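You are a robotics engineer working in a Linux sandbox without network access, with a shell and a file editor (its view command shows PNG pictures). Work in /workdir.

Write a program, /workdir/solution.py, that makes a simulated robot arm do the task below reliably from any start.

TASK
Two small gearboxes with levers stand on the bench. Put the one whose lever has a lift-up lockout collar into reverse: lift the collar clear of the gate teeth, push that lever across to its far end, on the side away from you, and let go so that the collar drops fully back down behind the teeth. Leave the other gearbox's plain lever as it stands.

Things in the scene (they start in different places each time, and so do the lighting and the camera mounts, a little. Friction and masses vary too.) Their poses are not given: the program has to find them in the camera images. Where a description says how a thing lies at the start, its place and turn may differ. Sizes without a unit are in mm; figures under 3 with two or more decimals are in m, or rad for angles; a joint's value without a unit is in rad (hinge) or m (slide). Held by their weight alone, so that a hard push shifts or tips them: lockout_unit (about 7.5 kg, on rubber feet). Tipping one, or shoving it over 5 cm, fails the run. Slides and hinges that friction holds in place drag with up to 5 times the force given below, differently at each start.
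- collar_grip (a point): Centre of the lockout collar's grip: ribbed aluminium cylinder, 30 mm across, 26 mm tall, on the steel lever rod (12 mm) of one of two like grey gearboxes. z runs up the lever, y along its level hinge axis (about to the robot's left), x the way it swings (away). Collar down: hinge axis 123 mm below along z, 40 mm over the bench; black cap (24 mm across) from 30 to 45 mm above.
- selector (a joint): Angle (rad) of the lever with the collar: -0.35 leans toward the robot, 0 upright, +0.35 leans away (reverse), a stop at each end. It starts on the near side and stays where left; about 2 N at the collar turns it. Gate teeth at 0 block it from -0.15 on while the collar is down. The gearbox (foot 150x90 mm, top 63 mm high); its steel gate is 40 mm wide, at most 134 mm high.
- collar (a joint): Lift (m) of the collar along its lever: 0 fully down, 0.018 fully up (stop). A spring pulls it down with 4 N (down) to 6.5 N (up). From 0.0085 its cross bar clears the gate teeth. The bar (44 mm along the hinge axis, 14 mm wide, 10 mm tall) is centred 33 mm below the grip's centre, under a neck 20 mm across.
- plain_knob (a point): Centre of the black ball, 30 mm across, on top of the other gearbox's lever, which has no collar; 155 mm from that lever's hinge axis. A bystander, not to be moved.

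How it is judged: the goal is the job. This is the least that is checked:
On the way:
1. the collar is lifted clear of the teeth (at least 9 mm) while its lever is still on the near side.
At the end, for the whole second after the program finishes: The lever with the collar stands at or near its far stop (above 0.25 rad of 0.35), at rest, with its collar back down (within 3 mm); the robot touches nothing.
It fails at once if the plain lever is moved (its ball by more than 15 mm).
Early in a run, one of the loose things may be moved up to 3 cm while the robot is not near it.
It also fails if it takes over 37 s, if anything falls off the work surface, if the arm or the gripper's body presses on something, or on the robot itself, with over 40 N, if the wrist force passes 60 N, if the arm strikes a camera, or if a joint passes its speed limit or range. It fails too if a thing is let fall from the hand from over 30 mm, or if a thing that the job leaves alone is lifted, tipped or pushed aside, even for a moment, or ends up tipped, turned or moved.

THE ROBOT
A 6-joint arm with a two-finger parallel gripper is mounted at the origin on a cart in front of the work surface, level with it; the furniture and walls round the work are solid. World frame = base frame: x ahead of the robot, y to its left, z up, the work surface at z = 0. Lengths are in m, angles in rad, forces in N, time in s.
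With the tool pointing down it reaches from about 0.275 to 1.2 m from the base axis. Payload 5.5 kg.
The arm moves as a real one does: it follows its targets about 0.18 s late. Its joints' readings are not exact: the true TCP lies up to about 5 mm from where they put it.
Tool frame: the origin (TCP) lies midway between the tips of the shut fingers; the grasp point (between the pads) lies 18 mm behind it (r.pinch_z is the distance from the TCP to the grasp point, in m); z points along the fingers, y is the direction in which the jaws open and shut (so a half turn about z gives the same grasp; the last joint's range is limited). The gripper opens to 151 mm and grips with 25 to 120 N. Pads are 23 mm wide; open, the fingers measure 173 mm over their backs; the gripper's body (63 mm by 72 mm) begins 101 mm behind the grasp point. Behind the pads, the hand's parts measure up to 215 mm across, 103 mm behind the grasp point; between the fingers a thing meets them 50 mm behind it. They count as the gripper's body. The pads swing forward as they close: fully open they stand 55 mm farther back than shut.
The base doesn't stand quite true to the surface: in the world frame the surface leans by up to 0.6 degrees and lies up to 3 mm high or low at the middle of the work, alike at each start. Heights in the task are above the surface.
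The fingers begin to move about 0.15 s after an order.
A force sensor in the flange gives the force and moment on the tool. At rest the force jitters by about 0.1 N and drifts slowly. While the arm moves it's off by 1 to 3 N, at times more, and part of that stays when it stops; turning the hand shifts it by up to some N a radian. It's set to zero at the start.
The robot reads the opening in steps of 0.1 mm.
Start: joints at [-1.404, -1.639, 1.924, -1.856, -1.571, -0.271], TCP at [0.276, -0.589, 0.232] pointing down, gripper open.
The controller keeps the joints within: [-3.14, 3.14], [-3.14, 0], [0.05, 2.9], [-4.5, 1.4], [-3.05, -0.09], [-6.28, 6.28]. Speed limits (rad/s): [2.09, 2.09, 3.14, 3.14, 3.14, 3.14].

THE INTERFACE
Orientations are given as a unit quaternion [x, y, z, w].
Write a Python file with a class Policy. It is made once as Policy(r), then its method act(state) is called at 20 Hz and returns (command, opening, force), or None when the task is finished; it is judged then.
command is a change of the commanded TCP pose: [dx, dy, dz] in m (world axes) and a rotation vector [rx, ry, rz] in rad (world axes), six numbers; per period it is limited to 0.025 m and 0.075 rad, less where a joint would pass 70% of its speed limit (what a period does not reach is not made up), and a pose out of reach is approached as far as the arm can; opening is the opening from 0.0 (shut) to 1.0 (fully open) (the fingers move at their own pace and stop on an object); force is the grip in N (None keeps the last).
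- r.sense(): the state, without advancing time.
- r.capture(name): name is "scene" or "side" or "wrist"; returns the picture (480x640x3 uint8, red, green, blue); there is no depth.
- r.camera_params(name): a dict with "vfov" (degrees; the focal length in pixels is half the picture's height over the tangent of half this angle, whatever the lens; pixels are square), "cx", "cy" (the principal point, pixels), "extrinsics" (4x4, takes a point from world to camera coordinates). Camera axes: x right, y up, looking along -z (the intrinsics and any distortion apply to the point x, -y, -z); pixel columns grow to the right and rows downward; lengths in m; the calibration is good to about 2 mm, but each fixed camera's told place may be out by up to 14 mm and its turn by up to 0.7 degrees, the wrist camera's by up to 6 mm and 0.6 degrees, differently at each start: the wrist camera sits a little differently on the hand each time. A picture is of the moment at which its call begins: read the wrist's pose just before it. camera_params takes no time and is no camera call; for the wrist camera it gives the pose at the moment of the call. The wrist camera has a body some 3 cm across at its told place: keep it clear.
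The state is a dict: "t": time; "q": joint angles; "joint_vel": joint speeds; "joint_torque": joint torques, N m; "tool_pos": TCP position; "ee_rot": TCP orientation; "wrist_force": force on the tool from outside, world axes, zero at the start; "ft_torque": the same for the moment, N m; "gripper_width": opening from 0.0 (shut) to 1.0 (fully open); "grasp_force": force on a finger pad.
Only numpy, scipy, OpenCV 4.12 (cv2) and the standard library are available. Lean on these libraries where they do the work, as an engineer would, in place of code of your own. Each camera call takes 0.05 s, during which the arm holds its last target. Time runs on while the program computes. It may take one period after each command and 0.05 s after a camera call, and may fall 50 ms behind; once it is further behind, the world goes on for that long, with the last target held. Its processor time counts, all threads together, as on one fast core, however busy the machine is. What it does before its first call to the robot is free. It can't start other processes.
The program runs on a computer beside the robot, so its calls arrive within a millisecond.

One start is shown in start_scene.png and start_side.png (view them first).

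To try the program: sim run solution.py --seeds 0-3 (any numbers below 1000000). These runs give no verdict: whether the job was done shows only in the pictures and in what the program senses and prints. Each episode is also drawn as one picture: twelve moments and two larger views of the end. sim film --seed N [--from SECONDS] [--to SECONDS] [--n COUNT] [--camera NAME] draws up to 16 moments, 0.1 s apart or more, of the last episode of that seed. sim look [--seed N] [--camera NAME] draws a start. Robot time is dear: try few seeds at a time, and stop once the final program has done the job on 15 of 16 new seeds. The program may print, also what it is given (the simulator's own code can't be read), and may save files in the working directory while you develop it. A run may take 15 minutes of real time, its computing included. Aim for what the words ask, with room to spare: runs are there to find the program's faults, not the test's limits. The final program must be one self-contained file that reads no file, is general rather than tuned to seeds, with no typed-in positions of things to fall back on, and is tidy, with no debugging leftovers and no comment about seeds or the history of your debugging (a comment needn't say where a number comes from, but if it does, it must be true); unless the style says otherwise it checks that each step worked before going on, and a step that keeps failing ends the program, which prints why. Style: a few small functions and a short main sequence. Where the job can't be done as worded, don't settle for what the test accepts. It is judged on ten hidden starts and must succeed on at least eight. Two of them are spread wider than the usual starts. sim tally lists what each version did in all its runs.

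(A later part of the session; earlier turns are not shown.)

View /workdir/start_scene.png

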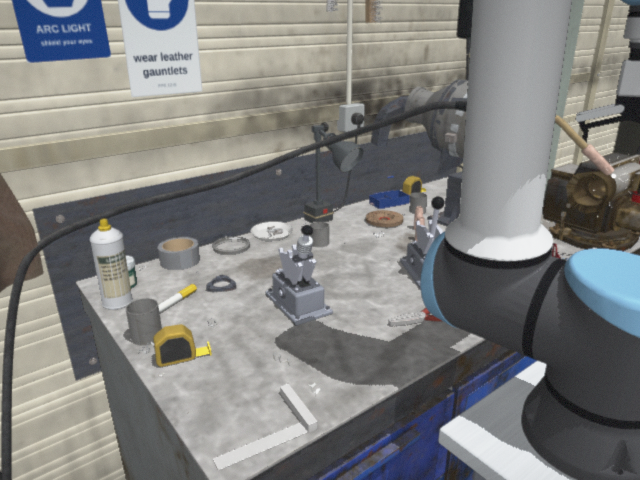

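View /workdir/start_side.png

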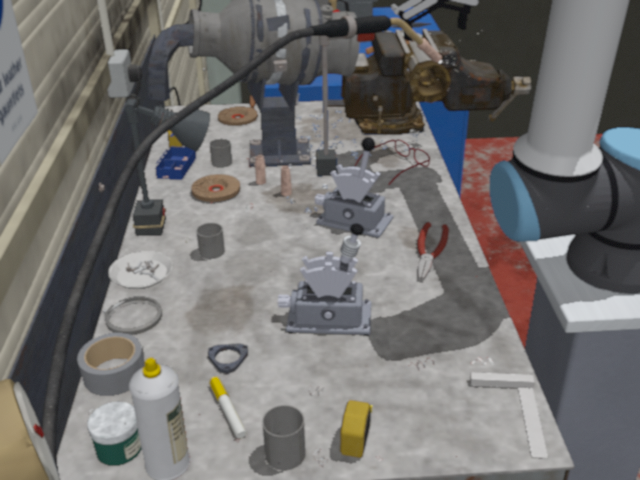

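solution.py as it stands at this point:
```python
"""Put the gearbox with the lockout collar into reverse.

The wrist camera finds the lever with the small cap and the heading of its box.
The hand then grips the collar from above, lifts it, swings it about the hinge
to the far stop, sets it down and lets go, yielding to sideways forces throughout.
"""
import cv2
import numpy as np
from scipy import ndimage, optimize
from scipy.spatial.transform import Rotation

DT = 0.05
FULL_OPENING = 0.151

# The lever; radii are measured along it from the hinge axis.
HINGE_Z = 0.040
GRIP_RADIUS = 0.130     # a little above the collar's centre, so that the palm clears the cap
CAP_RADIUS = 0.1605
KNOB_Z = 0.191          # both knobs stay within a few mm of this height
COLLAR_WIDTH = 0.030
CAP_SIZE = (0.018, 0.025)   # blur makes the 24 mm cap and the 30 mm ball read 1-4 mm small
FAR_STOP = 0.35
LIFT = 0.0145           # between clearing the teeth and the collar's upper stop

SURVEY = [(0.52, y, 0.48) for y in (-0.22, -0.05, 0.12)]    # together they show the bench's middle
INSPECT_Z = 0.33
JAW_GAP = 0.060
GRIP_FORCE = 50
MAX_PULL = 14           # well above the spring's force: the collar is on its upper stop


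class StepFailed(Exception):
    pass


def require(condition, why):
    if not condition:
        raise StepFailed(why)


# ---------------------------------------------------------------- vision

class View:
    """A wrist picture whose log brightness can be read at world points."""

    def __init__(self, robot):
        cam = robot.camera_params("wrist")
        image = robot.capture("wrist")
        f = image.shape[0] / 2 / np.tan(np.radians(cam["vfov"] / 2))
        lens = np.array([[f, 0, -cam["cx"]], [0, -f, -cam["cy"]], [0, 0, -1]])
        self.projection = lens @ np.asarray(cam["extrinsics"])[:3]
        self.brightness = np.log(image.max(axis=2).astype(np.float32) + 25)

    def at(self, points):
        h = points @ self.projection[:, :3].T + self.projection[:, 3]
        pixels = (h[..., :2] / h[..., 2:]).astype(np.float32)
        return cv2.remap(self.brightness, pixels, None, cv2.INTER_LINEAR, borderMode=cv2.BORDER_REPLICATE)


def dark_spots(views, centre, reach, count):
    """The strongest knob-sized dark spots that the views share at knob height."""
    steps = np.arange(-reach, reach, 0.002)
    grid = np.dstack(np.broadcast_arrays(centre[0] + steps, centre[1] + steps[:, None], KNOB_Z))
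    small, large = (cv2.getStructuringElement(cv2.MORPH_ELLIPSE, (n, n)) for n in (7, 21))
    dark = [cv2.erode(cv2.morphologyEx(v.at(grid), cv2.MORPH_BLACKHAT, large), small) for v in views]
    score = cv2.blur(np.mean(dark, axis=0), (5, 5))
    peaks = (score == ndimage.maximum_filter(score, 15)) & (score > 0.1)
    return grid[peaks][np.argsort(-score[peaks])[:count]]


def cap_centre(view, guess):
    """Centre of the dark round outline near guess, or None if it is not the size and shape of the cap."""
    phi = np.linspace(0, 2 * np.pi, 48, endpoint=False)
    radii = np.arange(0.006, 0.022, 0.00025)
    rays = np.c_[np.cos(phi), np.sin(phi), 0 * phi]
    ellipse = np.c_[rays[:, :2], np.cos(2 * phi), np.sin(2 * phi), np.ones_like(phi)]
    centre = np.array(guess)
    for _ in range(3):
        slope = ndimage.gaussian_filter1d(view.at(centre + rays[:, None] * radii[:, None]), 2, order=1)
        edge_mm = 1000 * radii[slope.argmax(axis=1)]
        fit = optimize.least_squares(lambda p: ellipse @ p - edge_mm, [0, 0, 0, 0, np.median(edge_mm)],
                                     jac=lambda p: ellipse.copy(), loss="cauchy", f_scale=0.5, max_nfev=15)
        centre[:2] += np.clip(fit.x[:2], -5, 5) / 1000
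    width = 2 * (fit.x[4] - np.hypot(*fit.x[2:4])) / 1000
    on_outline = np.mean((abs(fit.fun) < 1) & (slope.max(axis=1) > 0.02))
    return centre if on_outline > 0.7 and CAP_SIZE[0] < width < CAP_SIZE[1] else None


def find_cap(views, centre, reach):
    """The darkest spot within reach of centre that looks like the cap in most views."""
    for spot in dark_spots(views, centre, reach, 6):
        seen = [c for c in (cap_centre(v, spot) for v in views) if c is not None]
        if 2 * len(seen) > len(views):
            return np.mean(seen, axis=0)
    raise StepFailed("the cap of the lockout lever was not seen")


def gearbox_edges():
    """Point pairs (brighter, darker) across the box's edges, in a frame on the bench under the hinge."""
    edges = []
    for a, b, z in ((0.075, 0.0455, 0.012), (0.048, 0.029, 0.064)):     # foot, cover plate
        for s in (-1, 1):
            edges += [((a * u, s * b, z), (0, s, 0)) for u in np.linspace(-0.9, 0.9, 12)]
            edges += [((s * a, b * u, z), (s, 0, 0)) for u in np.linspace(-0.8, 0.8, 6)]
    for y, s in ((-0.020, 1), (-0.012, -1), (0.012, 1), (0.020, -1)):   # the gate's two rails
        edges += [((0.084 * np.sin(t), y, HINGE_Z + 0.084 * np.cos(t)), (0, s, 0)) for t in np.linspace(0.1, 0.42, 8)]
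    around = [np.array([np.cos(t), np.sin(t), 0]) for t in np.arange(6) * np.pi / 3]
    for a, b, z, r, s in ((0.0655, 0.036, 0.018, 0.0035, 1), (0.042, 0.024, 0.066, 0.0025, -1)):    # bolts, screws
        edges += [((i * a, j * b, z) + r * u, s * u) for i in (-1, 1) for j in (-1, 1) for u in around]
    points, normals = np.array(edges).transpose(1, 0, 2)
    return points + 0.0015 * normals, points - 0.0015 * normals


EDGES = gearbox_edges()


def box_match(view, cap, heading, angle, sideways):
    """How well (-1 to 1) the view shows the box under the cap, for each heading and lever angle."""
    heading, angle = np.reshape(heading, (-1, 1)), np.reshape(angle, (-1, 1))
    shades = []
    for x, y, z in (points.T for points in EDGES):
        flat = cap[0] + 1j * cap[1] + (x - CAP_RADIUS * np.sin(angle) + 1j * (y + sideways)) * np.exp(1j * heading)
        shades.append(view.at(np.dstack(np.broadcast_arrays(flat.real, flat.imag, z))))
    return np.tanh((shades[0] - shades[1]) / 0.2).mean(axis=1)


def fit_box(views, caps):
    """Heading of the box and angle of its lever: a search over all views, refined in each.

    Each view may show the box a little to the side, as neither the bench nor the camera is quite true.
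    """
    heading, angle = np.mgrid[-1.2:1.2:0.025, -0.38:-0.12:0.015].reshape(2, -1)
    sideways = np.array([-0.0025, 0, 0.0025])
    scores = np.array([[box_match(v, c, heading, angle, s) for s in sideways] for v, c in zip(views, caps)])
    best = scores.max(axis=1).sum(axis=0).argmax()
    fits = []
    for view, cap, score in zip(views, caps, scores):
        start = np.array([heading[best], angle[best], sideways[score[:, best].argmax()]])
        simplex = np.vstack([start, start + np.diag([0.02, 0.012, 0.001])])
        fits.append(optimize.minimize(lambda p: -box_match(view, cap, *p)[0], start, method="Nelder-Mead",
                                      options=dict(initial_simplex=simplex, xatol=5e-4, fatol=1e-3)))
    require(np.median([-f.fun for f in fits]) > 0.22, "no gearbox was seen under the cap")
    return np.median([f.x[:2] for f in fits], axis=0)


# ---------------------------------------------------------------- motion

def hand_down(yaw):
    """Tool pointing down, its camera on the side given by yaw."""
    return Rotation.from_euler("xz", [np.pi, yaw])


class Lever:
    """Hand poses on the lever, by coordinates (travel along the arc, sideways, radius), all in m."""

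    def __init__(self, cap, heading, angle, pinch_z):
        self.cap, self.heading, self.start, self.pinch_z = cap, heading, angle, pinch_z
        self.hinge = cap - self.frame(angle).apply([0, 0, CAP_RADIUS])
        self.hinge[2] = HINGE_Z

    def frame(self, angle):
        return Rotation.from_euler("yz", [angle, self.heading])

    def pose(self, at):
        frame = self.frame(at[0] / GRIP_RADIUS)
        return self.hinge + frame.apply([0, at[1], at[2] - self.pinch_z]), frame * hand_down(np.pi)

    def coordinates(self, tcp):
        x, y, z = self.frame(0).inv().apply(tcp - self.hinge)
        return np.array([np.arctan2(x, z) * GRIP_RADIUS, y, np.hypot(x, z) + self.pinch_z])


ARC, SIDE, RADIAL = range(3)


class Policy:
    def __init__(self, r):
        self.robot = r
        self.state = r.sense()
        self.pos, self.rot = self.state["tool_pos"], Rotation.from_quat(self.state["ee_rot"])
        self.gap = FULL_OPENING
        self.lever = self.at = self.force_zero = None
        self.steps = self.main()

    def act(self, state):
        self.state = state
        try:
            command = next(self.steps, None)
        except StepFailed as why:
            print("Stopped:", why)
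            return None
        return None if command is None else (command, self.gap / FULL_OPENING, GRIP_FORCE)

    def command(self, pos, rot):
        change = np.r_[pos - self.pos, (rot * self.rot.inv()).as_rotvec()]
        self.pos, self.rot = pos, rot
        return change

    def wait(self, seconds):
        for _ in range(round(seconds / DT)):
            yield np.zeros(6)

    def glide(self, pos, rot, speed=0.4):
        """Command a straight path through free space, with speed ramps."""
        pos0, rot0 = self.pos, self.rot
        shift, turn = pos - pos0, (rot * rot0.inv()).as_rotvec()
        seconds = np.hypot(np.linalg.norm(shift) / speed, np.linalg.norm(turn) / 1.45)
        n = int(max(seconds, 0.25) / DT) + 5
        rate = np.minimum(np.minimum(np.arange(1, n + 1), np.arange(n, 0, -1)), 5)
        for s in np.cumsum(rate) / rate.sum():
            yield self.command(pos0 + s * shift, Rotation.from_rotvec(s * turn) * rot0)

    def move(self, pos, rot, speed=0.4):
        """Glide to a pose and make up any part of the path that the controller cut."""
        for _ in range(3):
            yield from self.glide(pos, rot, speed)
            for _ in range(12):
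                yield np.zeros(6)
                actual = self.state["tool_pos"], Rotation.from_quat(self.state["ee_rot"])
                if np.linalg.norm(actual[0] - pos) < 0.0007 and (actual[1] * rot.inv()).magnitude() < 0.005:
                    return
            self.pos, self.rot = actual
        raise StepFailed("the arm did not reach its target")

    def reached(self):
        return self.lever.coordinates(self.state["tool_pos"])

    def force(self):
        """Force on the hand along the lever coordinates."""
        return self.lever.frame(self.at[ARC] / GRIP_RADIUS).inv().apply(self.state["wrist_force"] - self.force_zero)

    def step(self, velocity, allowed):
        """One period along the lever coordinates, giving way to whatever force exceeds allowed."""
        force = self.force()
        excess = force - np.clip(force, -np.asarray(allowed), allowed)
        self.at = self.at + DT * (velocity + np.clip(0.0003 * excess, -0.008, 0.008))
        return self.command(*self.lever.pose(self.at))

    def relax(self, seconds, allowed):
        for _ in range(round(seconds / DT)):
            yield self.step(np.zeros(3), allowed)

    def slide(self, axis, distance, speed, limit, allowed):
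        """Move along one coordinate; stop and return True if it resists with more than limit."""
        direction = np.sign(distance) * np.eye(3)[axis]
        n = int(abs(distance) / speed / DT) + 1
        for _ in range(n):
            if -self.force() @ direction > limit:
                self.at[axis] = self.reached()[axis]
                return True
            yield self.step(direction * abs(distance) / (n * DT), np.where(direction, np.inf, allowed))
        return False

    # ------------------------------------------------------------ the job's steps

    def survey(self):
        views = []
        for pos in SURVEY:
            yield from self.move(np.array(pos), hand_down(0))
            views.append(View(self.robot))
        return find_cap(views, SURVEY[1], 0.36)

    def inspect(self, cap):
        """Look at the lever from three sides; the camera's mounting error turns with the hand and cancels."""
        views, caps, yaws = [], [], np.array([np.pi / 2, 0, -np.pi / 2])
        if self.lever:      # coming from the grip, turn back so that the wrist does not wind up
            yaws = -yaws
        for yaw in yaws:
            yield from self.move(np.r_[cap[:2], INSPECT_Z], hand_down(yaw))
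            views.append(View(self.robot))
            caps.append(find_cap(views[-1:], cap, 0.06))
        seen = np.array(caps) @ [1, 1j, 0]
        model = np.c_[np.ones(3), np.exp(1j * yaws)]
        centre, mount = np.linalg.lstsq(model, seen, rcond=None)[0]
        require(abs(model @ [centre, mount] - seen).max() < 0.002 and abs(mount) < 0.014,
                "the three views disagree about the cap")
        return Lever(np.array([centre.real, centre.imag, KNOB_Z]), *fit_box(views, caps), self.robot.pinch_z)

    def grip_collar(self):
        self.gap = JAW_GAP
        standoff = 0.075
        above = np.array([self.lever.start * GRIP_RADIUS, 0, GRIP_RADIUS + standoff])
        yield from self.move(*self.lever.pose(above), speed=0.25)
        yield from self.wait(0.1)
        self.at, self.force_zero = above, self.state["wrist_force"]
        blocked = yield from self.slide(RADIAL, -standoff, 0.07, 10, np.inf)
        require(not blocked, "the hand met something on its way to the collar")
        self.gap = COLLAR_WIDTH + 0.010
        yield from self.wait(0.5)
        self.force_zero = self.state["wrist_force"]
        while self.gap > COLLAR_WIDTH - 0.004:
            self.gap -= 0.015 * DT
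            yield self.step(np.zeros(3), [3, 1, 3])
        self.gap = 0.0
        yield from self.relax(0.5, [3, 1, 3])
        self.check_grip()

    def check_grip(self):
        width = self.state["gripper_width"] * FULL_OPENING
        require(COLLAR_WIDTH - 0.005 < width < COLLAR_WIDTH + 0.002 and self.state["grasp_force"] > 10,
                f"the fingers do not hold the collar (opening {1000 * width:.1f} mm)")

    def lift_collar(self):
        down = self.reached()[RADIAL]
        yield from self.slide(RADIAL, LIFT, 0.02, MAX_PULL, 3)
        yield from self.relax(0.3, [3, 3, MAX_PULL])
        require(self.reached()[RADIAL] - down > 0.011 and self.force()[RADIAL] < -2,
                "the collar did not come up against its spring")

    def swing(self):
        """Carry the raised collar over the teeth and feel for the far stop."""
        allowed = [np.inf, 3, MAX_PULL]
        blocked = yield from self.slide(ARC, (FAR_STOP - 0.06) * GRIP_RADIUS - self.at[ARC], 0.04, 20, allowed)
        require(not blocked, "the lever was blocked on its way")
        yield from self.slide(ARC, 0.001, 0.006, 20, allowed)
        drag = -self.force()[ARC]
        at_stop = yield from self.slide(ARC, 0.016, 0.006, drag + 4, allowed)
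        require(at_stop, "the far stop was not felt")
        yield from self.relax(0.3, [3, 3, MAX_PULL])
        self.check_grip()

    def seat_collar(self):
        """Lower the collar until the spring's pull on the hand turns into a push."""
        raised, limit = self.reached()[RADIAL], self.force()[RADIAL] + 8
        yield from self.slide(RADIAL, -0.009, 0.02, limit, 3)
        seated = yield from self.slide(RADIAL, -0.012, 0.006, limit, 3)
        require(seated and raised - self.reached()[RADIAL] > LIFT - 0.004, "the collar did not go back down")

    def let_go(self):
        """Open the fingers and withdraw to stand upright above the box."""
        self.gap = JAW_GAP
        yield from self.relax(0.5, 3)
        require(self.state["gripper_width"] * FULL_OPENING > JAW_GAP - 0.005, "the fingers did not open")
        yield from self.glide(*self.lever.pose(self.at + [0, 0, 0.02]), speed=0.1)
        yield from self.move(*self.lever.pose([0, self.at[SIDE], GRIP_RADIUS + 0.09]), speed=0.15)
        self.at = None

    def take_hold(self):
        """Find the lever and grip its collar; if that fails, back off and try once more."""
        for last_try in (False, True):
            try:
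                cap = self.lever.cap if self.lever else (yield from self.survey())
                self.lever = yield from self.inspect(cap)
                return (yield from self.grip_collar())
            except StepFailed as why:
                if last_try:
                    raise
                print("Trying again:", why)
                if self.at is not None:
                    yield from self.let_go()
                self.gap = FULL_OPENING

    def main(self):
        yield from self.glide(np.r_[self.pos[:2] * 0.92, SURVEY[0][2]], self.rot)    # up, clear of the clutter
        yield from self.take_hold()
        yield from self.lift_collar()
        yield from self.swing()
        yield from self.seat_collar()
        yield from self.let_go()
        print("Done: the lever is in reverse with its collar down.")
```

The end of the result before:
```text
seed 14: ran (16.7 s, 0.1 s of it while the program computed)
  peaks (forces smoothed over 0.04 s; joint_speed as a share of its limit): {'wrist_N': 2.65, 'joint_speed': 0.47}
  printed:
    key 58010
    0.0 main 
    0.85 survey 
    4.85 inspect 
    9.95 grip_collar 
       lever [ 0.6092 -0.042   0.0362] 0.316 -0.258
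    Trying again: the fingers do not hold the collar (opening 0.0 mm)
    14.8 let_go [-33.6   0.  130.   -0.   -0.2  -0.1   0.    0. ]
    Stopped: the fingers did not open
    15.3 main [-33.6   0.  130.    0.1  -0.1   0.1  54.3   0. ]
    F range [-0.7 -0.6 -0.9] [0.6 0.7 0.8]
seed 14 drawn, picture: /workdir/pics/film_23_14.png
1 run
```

```bash
cd /workdir; python3 - <<'E'
s=open('solution.py').read()
a=s.index("        yield from self.relax(0.5, 3)");b=s.index("        yield from self.glide(*self.lever.pose(self.at + ")
s=s[:a]+'''        deadline = self.state["t"] + 1.5
        while self.state["gripper_width"] * FULL_OPENING < JAW_GAP - 0.003:
            require(self.state["t"] < deadline, "the fingers did not open")
            yield self.step(np.zeros(3), 3)
'''+s[b:]
open('solution.py','w').write(s)
E
cat solution.py wrap.py inj.py > dev.py; sim run dev.py --seeds 14
```

```text
seed 14: ran (37.07 s, 0.37 s of it while the program computed)
  peaks (forces smoothed over 0.04 s; joint_speed as a share of its limit): {'wrist_N': 11.97, 'joint_speed': 0.48}
  printed:
    key 58010
    0.0 main 
    0.85 survey 
    4.85 inspect 
    9.95 grip_collar 
       lever [ 0.6092 -0.042   0.0362] 0.316 -0.258
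    Trying again: the fingers do not hold the collar (opening 0.0 mm)
    14.88 let_go [-33.6   0.  130.    0.1  -0.2  -0.1   0.    0. ]
    16.98 inspect 
    21.68 grip_collar 
       lever [ 0.642  -0.0312  0.04  ] 0.316 -0.26
    26.97 lift_collar [-33.8  -0.2 130.6  -1.4  -1.7   2.3  27.2  50. ]
    28.02 swing [-33.9  -0.2 144.7   2.3  -3.5  -6.4  27.1  50.8]
    31.82 seat_collar [ 45.3   0.7 144.2   0.6   3.2  -6.2  27.1  50.8]
    33.67 let_go [ 45.3   0.7 128.7  -2.    4.2   3.9  27.1  52. ]
    Done: the lever is in reverse with its collar down.
    35.67 main 
    F range [-11.5  -4.   -7.3] [2.5 5.2 9.4]
seed 14 drawn, picture: /workdir/pics/film_24_14.png
1 run
```

```bash
cd /workdir; sim run solution.py --seeds 200-207 | grep -v drawn; sim run solution.py --seeds 208-215 | grep -v drawn
python3 -c "
import cv2,glob,numpy as np
F=[glob.glob(f'pics/film_*_{s}.png')[0] for s in range(200,216)]
I=[cv2.imread(f) for f in F]
T=[cv2.resize(i[745:1025,780:1060],(470,470),interpolation=cv2.INTER_CUBIC) for i in I]
for t,s in zip(T,range(200,216)): cv2.putText(t,str(s),(5,25),0,.9,(0,255,255),2)
cv2.imwrite('m0.png',np.vstack([np.hstack(T[i:i+4]) for i in (0,4)]))
cv2.imwrite('m1.png',np.vstack([np.hstack(T[i:i+4]) for i in (8,12)]))"
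```

View /workdir/m0.png

View /workdir/m1.png

```text
seed 200: ran (24.82 s, 0.12 s of it while the program computed)
  peaks (forces smoothed over 0.04 s; joint_speed as a share of its limit): {'wrist_N': 12.18, 'joint_speed': 0.45}
  printed:
    Done: the lever is in reverse with its collar down.
seed 201: ran (24.62 s, 0.17 s of it while the program computed)
  peaks (forces smoothed over 0.04 s; joint_speed as a share of its limit): {'wrist_N': 9.89, 'joint_speed': 0.45}
  printed:
    Done: the lever is in reverse with its collar down.
seed 202: ran (24.62 s, 0.17 s of it while the program computed)
  peaks (forces smoothed over 0.04 s; joint_speed as a share of its limit): {'wrist_N': 12.72, 'joint_speed': 0.45}
  printed:
    Done: the lever is in reverse with its collar down.
seed 203: ran (24.7 s, 0.15 s of it while the program computed)
  peaks (forces smoothed over 0.04 s; joint_speed as a share of its limit): {'wrist_N': 10.26, 'joint_speed': 0.45}
  printed:
    Done: the lever is in reverse with its collar down.
seed 204: ran (24.83 s, 0.23 s of it while the program computed)
  peaks (forces smoothed over 0.04 s; joint_speed as a share of its limit): {'wrist_N': 11.98, 'joint_speed': 0.45}
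  printed:
    Done: the lever is in reverse with its collar down.
seed 205: ran (25.03 s, 0.18 s of it while the program computed)
  peaks (forces smoothed over 0.04 s; joint_speed as a share of its limit): {'wrist_N': 13.67, 'joint_speed': 0.47}
  printed:
    Done: the lever is in reverse with its collar down.
seed 206: ran (24.57 s, 0.17 s of it while the program computed)
  peaks (forces smoothed over 0.04 s; joint_speed as a share of its limit): {'wrist_N': 9.63, 'joint_speed': 0.45}
  printed:
    Done: the lever is in reverse with its collar down.
seed 207: ran (24.41 s, 0.31 s of it while the program computed)
  peaks (forces smoothed over 0.04 s; joint_speed as a share of its limit): {'wrist_N': 11.76, 'joint_speed': 0.45}
  printed:
    Done: the lever is in reverse with its collar down.
8 run
seed 208: ran (25.01 s, 0.21 s of it while the program computed)
  peaks (forces smoothed over 0.04 s; joint_speed as a share of its limit): {'wrist_N': 12.09, 'joint_speed': 0.45}
  printed:
    Done: the lever is in reverse with its collar down.
seed 209: ran (25.08 s, 0.13 s of it while the program computed)
  peaks (forces smoothed over 0.04 s; joint_speed as a share of its limit): {'wrist_N': 10.25, 'joint_speed': 0.49}
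  printed:
    Done: the lever is in reverse with its collar down.
seed 210: ran (24.69 s, 0.19 s of it while the program computed)
  peaks (forces smoothed over 0.04 s; joint_speed as a share of its limit): {'wrist_N': 12.26, 'joint_speed': 0.45}
  printed:
    Done: the lever is in reverse with its collar down.
seed 211: ran (25.86 s, 0.21 s of it while the program computed)
  peaks (forces smoothed over 0.04 s; joint_speed as a share of its limit): {'wrist_N': 12.67, 'joint_speed': 0.5}
  printed:
    Done: the lever is in reverse with its collar down.
seed 212: ran (25.27 s, 0.23 s of it while the program computed)
  peaks (forces smoothed over 0.04 s; joint_speed as a share of its limit): {'wrist_N': 12.01, 'joint_speed': 0.48}
  printed:
    Done: the lever is in reverse with its collar down.
seed 213: ran (25.42 s, 0.23 s of it while the program computed)
  peaks (forces smoothed over 0.04 s; joint_speed as a share of its limit): {'wrist_N': 10.41, 'joint_speed': 0.47}
  printed:
    Done: the lever is in reverse with its collar down.
seed 214: ran (24.3 s, 0.2 s of it while the program computed)
  peaks (forces smoothed over 0.04 s; joint_speed as a share of its limit): {'wrist_N': 11.42, 'joint_speed': 0.45}
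  printed:
    Done: the lever is in reverse with its collar down.
seed 215: ran (25.51 s, 0.21 s of it while the program computed)
  peaks (forces smoothed over 0.04 s; joint_speed as a share of its limit): {'wrist_N': 9.83, 'joint_speed': 0.53}
  printed:
    Done: the lever is in reverse with its collar down.
8 run
```

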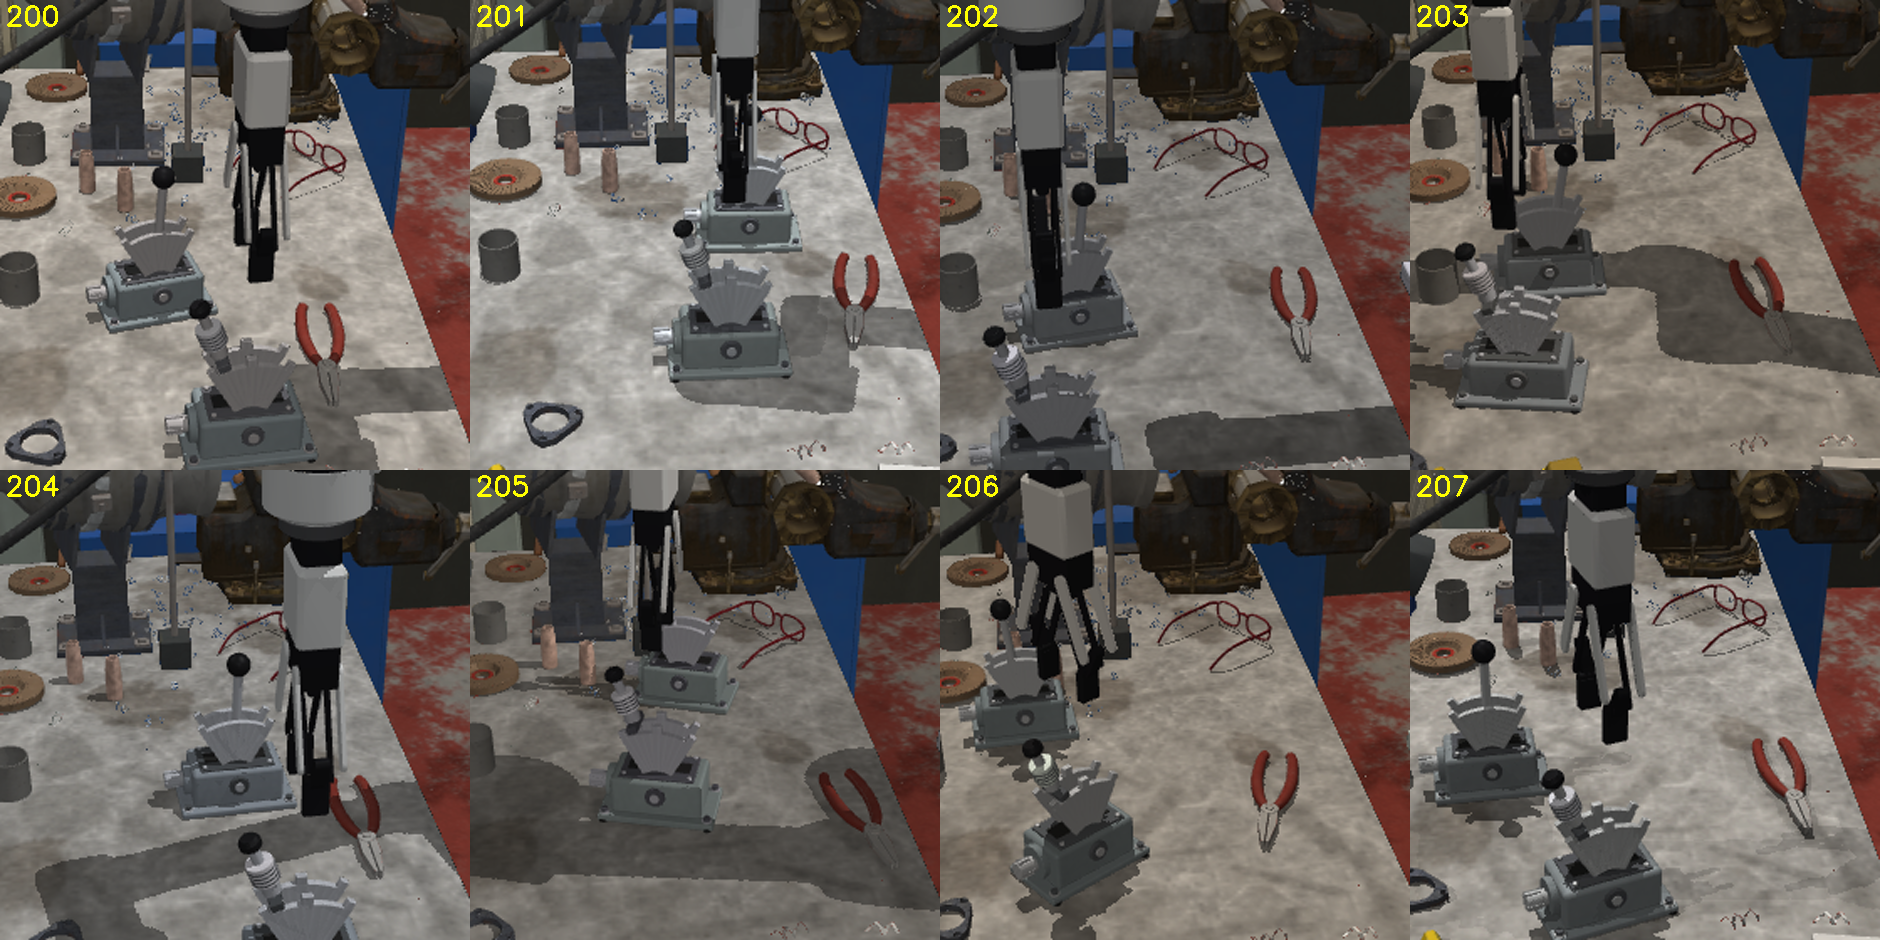

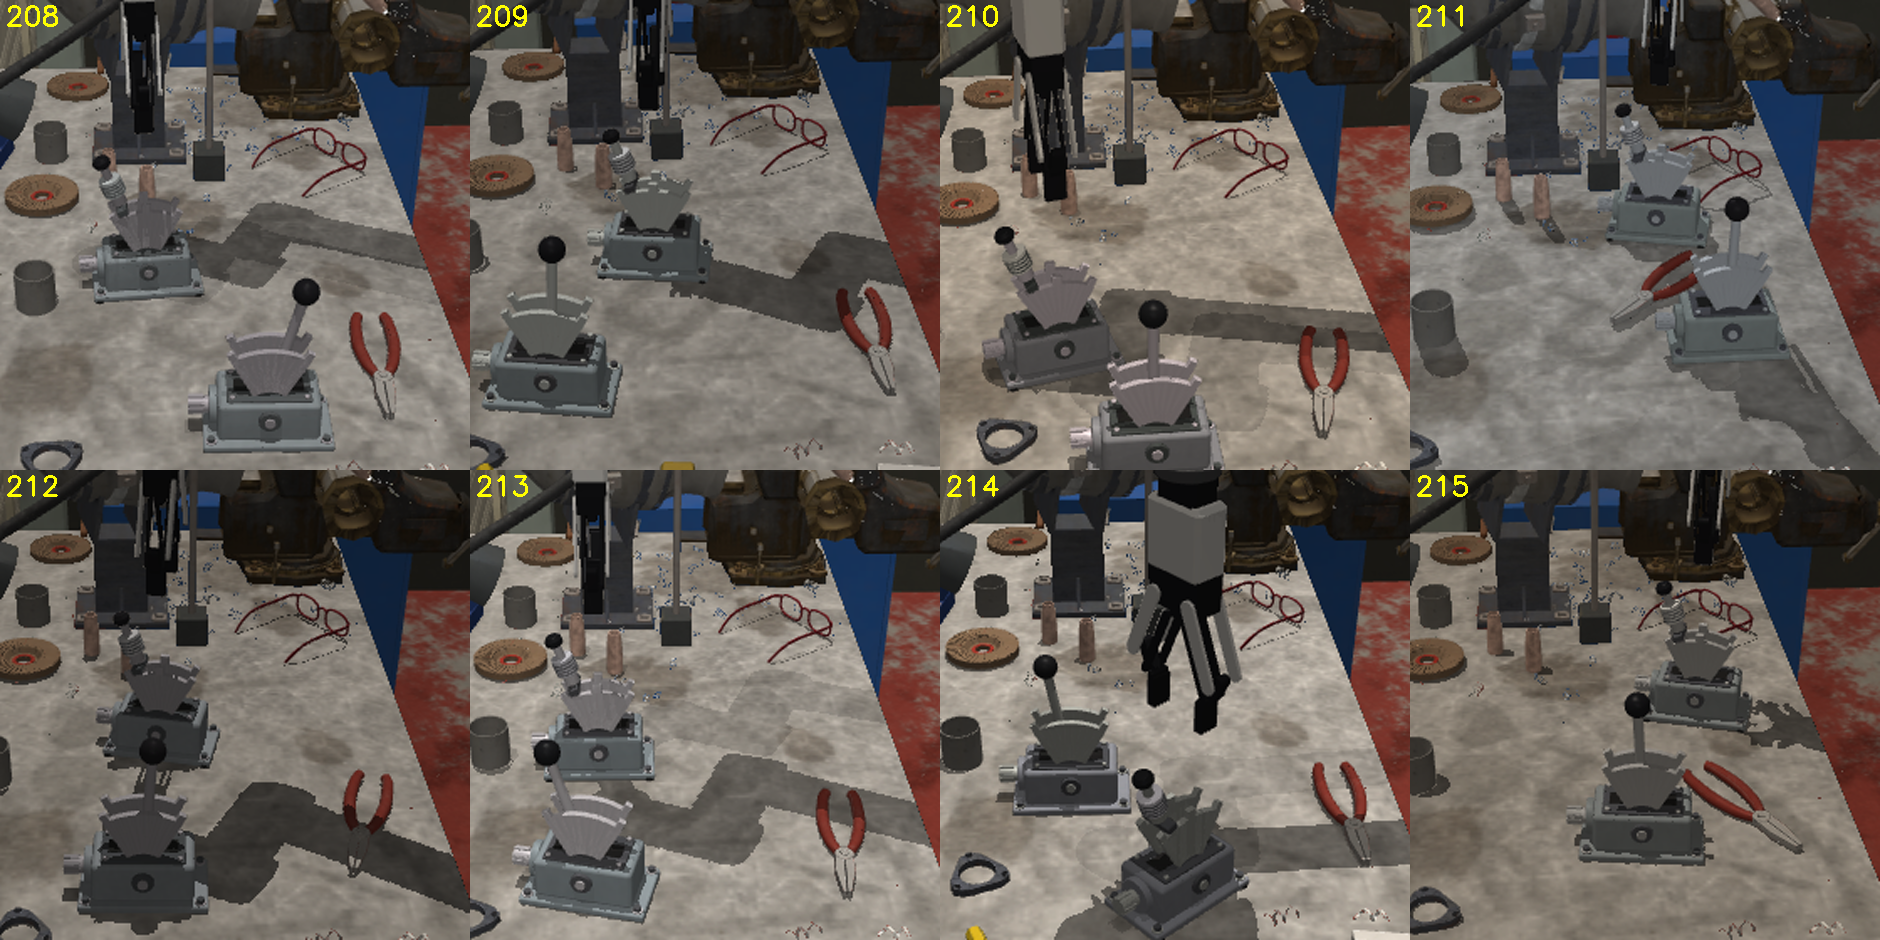

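```bash
cd /workdir; sed -n '14,32p;165,400p' solution.py; sim tally
```

```text

# The lever; radii are measured along it from the hinge axis.
HINGE_Z = 0.040
GRIP_RADIUS = 0.130     # a little above the collar's centre, so that the palm clears the cap
CAP_RADIUS = 0.1605
KNOB_Z = 0.191          # both knobs stay within a few mm of this height
COLLAR_WIDTH = 0.030
CAP_SIZE = (0.018, 0.025)   # blur makes the 24 mm cap and the 30 mm ball read 1-4 mm small
FAR_STOP = 0.35
LIFT = 0.0145           # between clearing the teeth and the collar's upper stop

SURVEY = [(0.52, y, 0.48) for y in (-0.22, -0.05, 0.12)]    # together they show the bench's middle
INSPECT_Z = 0.33
JAW_GAP = 0.060
GRIP_FORCE = 50
MAX_PULL = 14           # well above the spring's force: the collar is on its upper stop


class StepFailed(Exception):
        frame = self.frame(at[0] / GRIP_RADIUS)
        return self.hinge + frame.apply([0, at[1], at[2] - self.pinch_z]), frame * hand_down(np.pi)

    def coordinates(self, tcp):
        x, y, z = self.frame(0).inv().apply(tcp - self.hinge)
        return np.array([np.arctan2(x, z) * GRIP_RADIUS, y, np.hypot(x, z) + self.pinch_z])


ARC, SIDE, RADIAL = range(3)


class Policy:
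    def __init__(self, r):
        self.robot = r
        self.state = r.sense()
        self.pos, self.rot = self.state["tool_pos"], Rotation.from_quat(self.state["ee_rot"])
        self.gap = FULL_OPENING
        self.lever = self.at = self.force_zero = None
        self.steps = self.main()

    def act(self, state):
        self.state = state
        try:
            command = next(self.steps, None)
        except StepFailed as why:
            print("Stopped:", why)
            return None
        return None if command is None else (command, self.gap / FULL_OPENING, GRIP_FORCE)

    def command(self, pos, rot):
        change = np.r_[pos - self.pos, (rot * self.rot.inv()).as_rotvec()]
        self.pos, self.rot = pos, rot
        return change

    def wait(self, seconds):
        for _ in range(round(seconds / DT)):
            yield np.zeros(6)

    def glide(self, pos, rot, speed=0.4):
        """Command a straight path through free space, with speed ramps."""
        pos0, rot0 = self.pos, self.rot
        shift, turn = pos - pos0, (rot * rot0.inv()).as_rotvec()
        seconds = np.hypot(np.linalg.norm(shift) / speed, np.linalg.norm(turn) / 1.45)
        n = int(max(seconds, 0.25) / DT) + 5
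        rate = np.minimum(np.minimum(np.arange(1, n + 1), np.arange(n, 0, -1)), 5)
        for s in np.cumsum(rate) / rate.sum():
            yield self.command(pos0 + s * shift, Rotation.from_rotvec(s * turn) * rot0)

    def move(self, pos, rot, speed=0.4):
        """Glide to a pose and make up any part of the path that the controller cut."""
        for _ in range(3):
            yield from self.glide(pos, rot, speed)
            for _ in range(12):
                yield np.zeros(6)
                actual = self.state["tool_pos"], Rotation.from_quat(self.state["ee_rot"])
                if np.linalg.norm(actual[0] - pos) < 0.0007 and (actual[1] * rot.inv()).magnitude() < 0.005:
                    return
            self.pos, self.rot = actual
        raise StepFailed("the arm did not reach its target")

    def reached(self):
        return self.lever.coordinates(self.state["tool_pos"])

    def force(self):
        """Force on the hand along the lever coordinates."""
        return self.lever.frame(self.at[ARC] / GRIP_RADIUS).inv().apply(self.state["wrist_force"] - self.force_zero)

    def step(self, velocity, allowed):
        """One period along the lever coordinates, giving way to whatever force exceeds allowed."""
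        force = self.force()
        excess = force - np.clip(force, -np.asarray(allowed), allowed)
        self.at = self.at + DT * (velocity + np.clip(0.0003 * excess, -0.008, 0.008))
        return self.command(*self.lever.pose(self.at))

    def relax(self, seconds, allowed):
        for _ in range(round(seconds / DT)):
            yield self.step(np.zeros(3), allowed)

    def slide(self, axis, distance, speed, limit, allowed):
        """Move along one coordinate; stop and return True if it resists with more than limit."""
        direction = np.sign(distance) * np.eye(3)[axis]
        n = int(abs(distance) / speed / DT) + 1
        for _ in range(n):
            if -self.force() @ direction > limit:
                self.at[axis] = self.reached()[axis]
                return True
            yield self.step(direction * abs(distance) / (n * DT), np.where(direction, np.inf, allowed))
        return False

    # ------------------------------------------------------------ the job's steps

    def survey(self):
        views = []
        for pos in SURVEY:
            yield from self.move(np.array(pos), hand_down(0))
            views.append(View(self.robot))
        return find_cap(views, SURVEY[1], 0.36)

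    def inspect(self, cap):
        """Look at the lever from three sides; the camera's mounting error turns with the hand and cancels."""
        views, caps, yaws = [], [], np.array([np.pi / 2, 0, -np.pi / 2])
        if self.lever:      # coming from the grip, turn back so that the wrist does not wind up
            yaws = -yaws
        for yaw in yaws:
            yield from self.move(np.r_[cap[:2], INSPECT_Z], hand_down(yaw))
            views.append(View(self.robot))
            caps.append(find_cap(views[-1:], cap, 0.06))
        seen = np.array(caps) @ [1, 1j, 0]
        model = np.c_[np.ones(3), np.exp(1j * yaws)]
        centre, mount = np.linalg.lstsq(model, seen, rcond=None)[0]
        require(abs(model @ [centre, mount] - seen).max() < 0.002 and abs(mount) < 0.014,
                "the three views disagree about the cap")
        return Lever(np.array([centre.real, centre.imag, KNOB_Z]), *fit_box(views, caps), self.robot.pinch_z)

    def grip_collar(self):
        self.gap = JAW_GAP
        standoff = 0.075
        above = np.array([self.lever.start * GRIP_RADIUS, 0, GRIP_RADIUS + standoff])
        yield from self.move(*self.lever.pose(above), speed=0.25)
        yield from self.wait(0.1)
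        self.at, self.force_zero = above, self.state["wrist_force"]
        blocked = yield from self.slide(RADIAL, -standoff, 0.07, 10, np.inf)
        require(not blocked, "the hand met something on its way to the collar")
        self.gap = COLLAR_WIDTH + 0.010
        yield from self.wait(0.5)
        self.force_zero = self.state["wrist_force"]
        while self.gap > COLLAR_WIDTH - 0.004:
            self.gap -= 0.015 * DT
            yield self.step(np.zeros(3), [3, 1, 3])
        self.gap = 0.0
        yield from self.relax(0.5, [3, 1, 3])
        self.check_grip()

    def check_grip(self):
        width = self.state["gripper_width"] * FULL_OPENING
        require(COLLAR_WIDTH - 0.005 < width < COLLAR_WIDTH + 0.002 and self.state["grasp_force"] > 10,
                f"the fingers do not hold the collar (opening {1000 * width:.1f} mm)")

    def lift_collar(self):
        down = self.reached()[RADIAL]
        yield from self.slide(RADIAL, LIFT, 0.02, MAX_PULL, 3)
        yield from self.relax(0.3, [3, 3, MAX_PULL])
        require(self.reached()[RADIAL] - down > 0.011 and self.force()[RADIAL] < -2,
                "the collar did not come up against its spring")

    def swing(self):
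        """Carry the raised collar over the teeth and feel for the far stop."""
        allowed = [np.inf, 3, MAX_PULL]
        blocked = yield from self.slide(ARC, (FAR_STOP - 0.06) * GRIP_RADIUS - self.at[ARC], 0.04, 20, allowed)
        require(not blocked, "the lever was blocked on its way")
        yield from self.slide(ARC, 0.001, 0.006, 20, allowed)
        drag = -self.force()[ARC]
        at_stop = yield from self.slide(ARC, 0.016, 0.006, drag + 4, allowed)
        require(at_stop, "the far stop was not felt")
        yield from self.relax(0.3, [3, 3, MAX_PULL])
        self.check_grip()

    def seat_collar(self):
        """Lower the collar until the spring's pull on the hand turns into a push."""
        raised, limit = self.reached()[RADIAL], self.force()[RADIAL] + 8
        yield from self.slide(RADIAL, -0.009, 0.02, limit, 3)
        seated = yield from self.slide(RADIAL, -0.012, 0.006, limit, 3)
        require(seated and raised - self.reached()[RADIAL] > LIFT - 0.004, "the collar did not go back down")

    def let_go(self):
        """Open the fingers and withdraw to stand upright above the box."""
        self.gap = JAW_GAP
        deadline = self.state["t"] + 1.5
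        while self.state["gripper_width"] * FULL_OPENING < JAW_GAP - 0.003:
            require(self.state["t"] < deadline, "the fingers did not open")
            yield self.step(np.zeros(3), 3)
        yield from self.glide(*self.lever.pose(self.at + [0, 0, 0.02]), speed=0.1)
        yield from self.move(*self.lever.pose([0, self.at[SIDE], GRIP_RADIUS + 0.09]), speed=0.15)
        self.at = None

    def take_hold(self):
        """Find the lever and grip its collar; if that fails, back off and try once more."""
        for last_try in (False, True):
            try:
                cap = self.lever.cap if self.lever else (yield from self.survey())
                self.lever = yield from self.inspect(cap)
                return (yield from self.grip_collar())
            except StepFailed as why:
                if last_try:
                    raise
                print("Trying again:", why)
                if self.at is not None:
                    yield from self.let_go()
                self.gap = FULL_OPENING

    def main(self):
        yield from self.glide(np.r_[self.pos[:2] * 0.92, SURVEY[0][2]], self.rot)    # up, clear of the clutter
        yield from self.take_hold()
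        yield from self.lift_collar()
        yield from self.swing()
        yield from self.seat_collar()
        yield from self.let_go()
        print("Done: the lever is in reverse with its collar down.")
version 1, p0.py: 1 runs, on seeds 1; peak wrist force 0 N, highest fall 0 mm, largest shift of a thing to be left alone 0 mm
version 2, p1.py: 2 runs, on seeds 1-2; peak wrist force 3 N, highest fall 0 mm, largest shift of a thing to be left alone 0 mm
version 3, p2b.py: 4 runs, on seeds 3-6; peak wrist force 4 N, highest fall 0 mm, largest shift of a thing to be left alone 0 mm
version 4, dev.py: 2 runs, on seeds 5-6; peak wrist force 12 N, highest fall 0 mm, largest shift of a thing to be left alone 0 mm
version 5, dev.py: 4 runs, on seeds 10-13; peak wrist force 12 N, highest fall 0 mm, largest shift of a thing to be left alone 0 mm
version 6, dev.py: 1 runs, on seeds 14; peak wrist force 4 N, highest fall 0 mm, largest shift of a thing to be left alone 0 mm
version 7, solution.py: 8 runs, on seeds 100-107; peak wrist force 13 N, highest fall 0 mm, largest shift of a thing to be left alone 0 mm
version 8, dev.py: 1 runs, on seeds 14; peak wrist force 3 N, highest fall 0 mm, largest shift of a thing to be left alone 0 mm
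version 9, dev.py: 1 runs, on seeds 14; peak wrist force 12 N, highest fall 0 mm, largest shift of a thing to be left alone 0 mm
version 10, solution.py as it stands: 16 runs, on seeds 200-215; peak wrist force 14 N, highest fall 0 mm, largest shift of a thing to be left alone 0 mm
```

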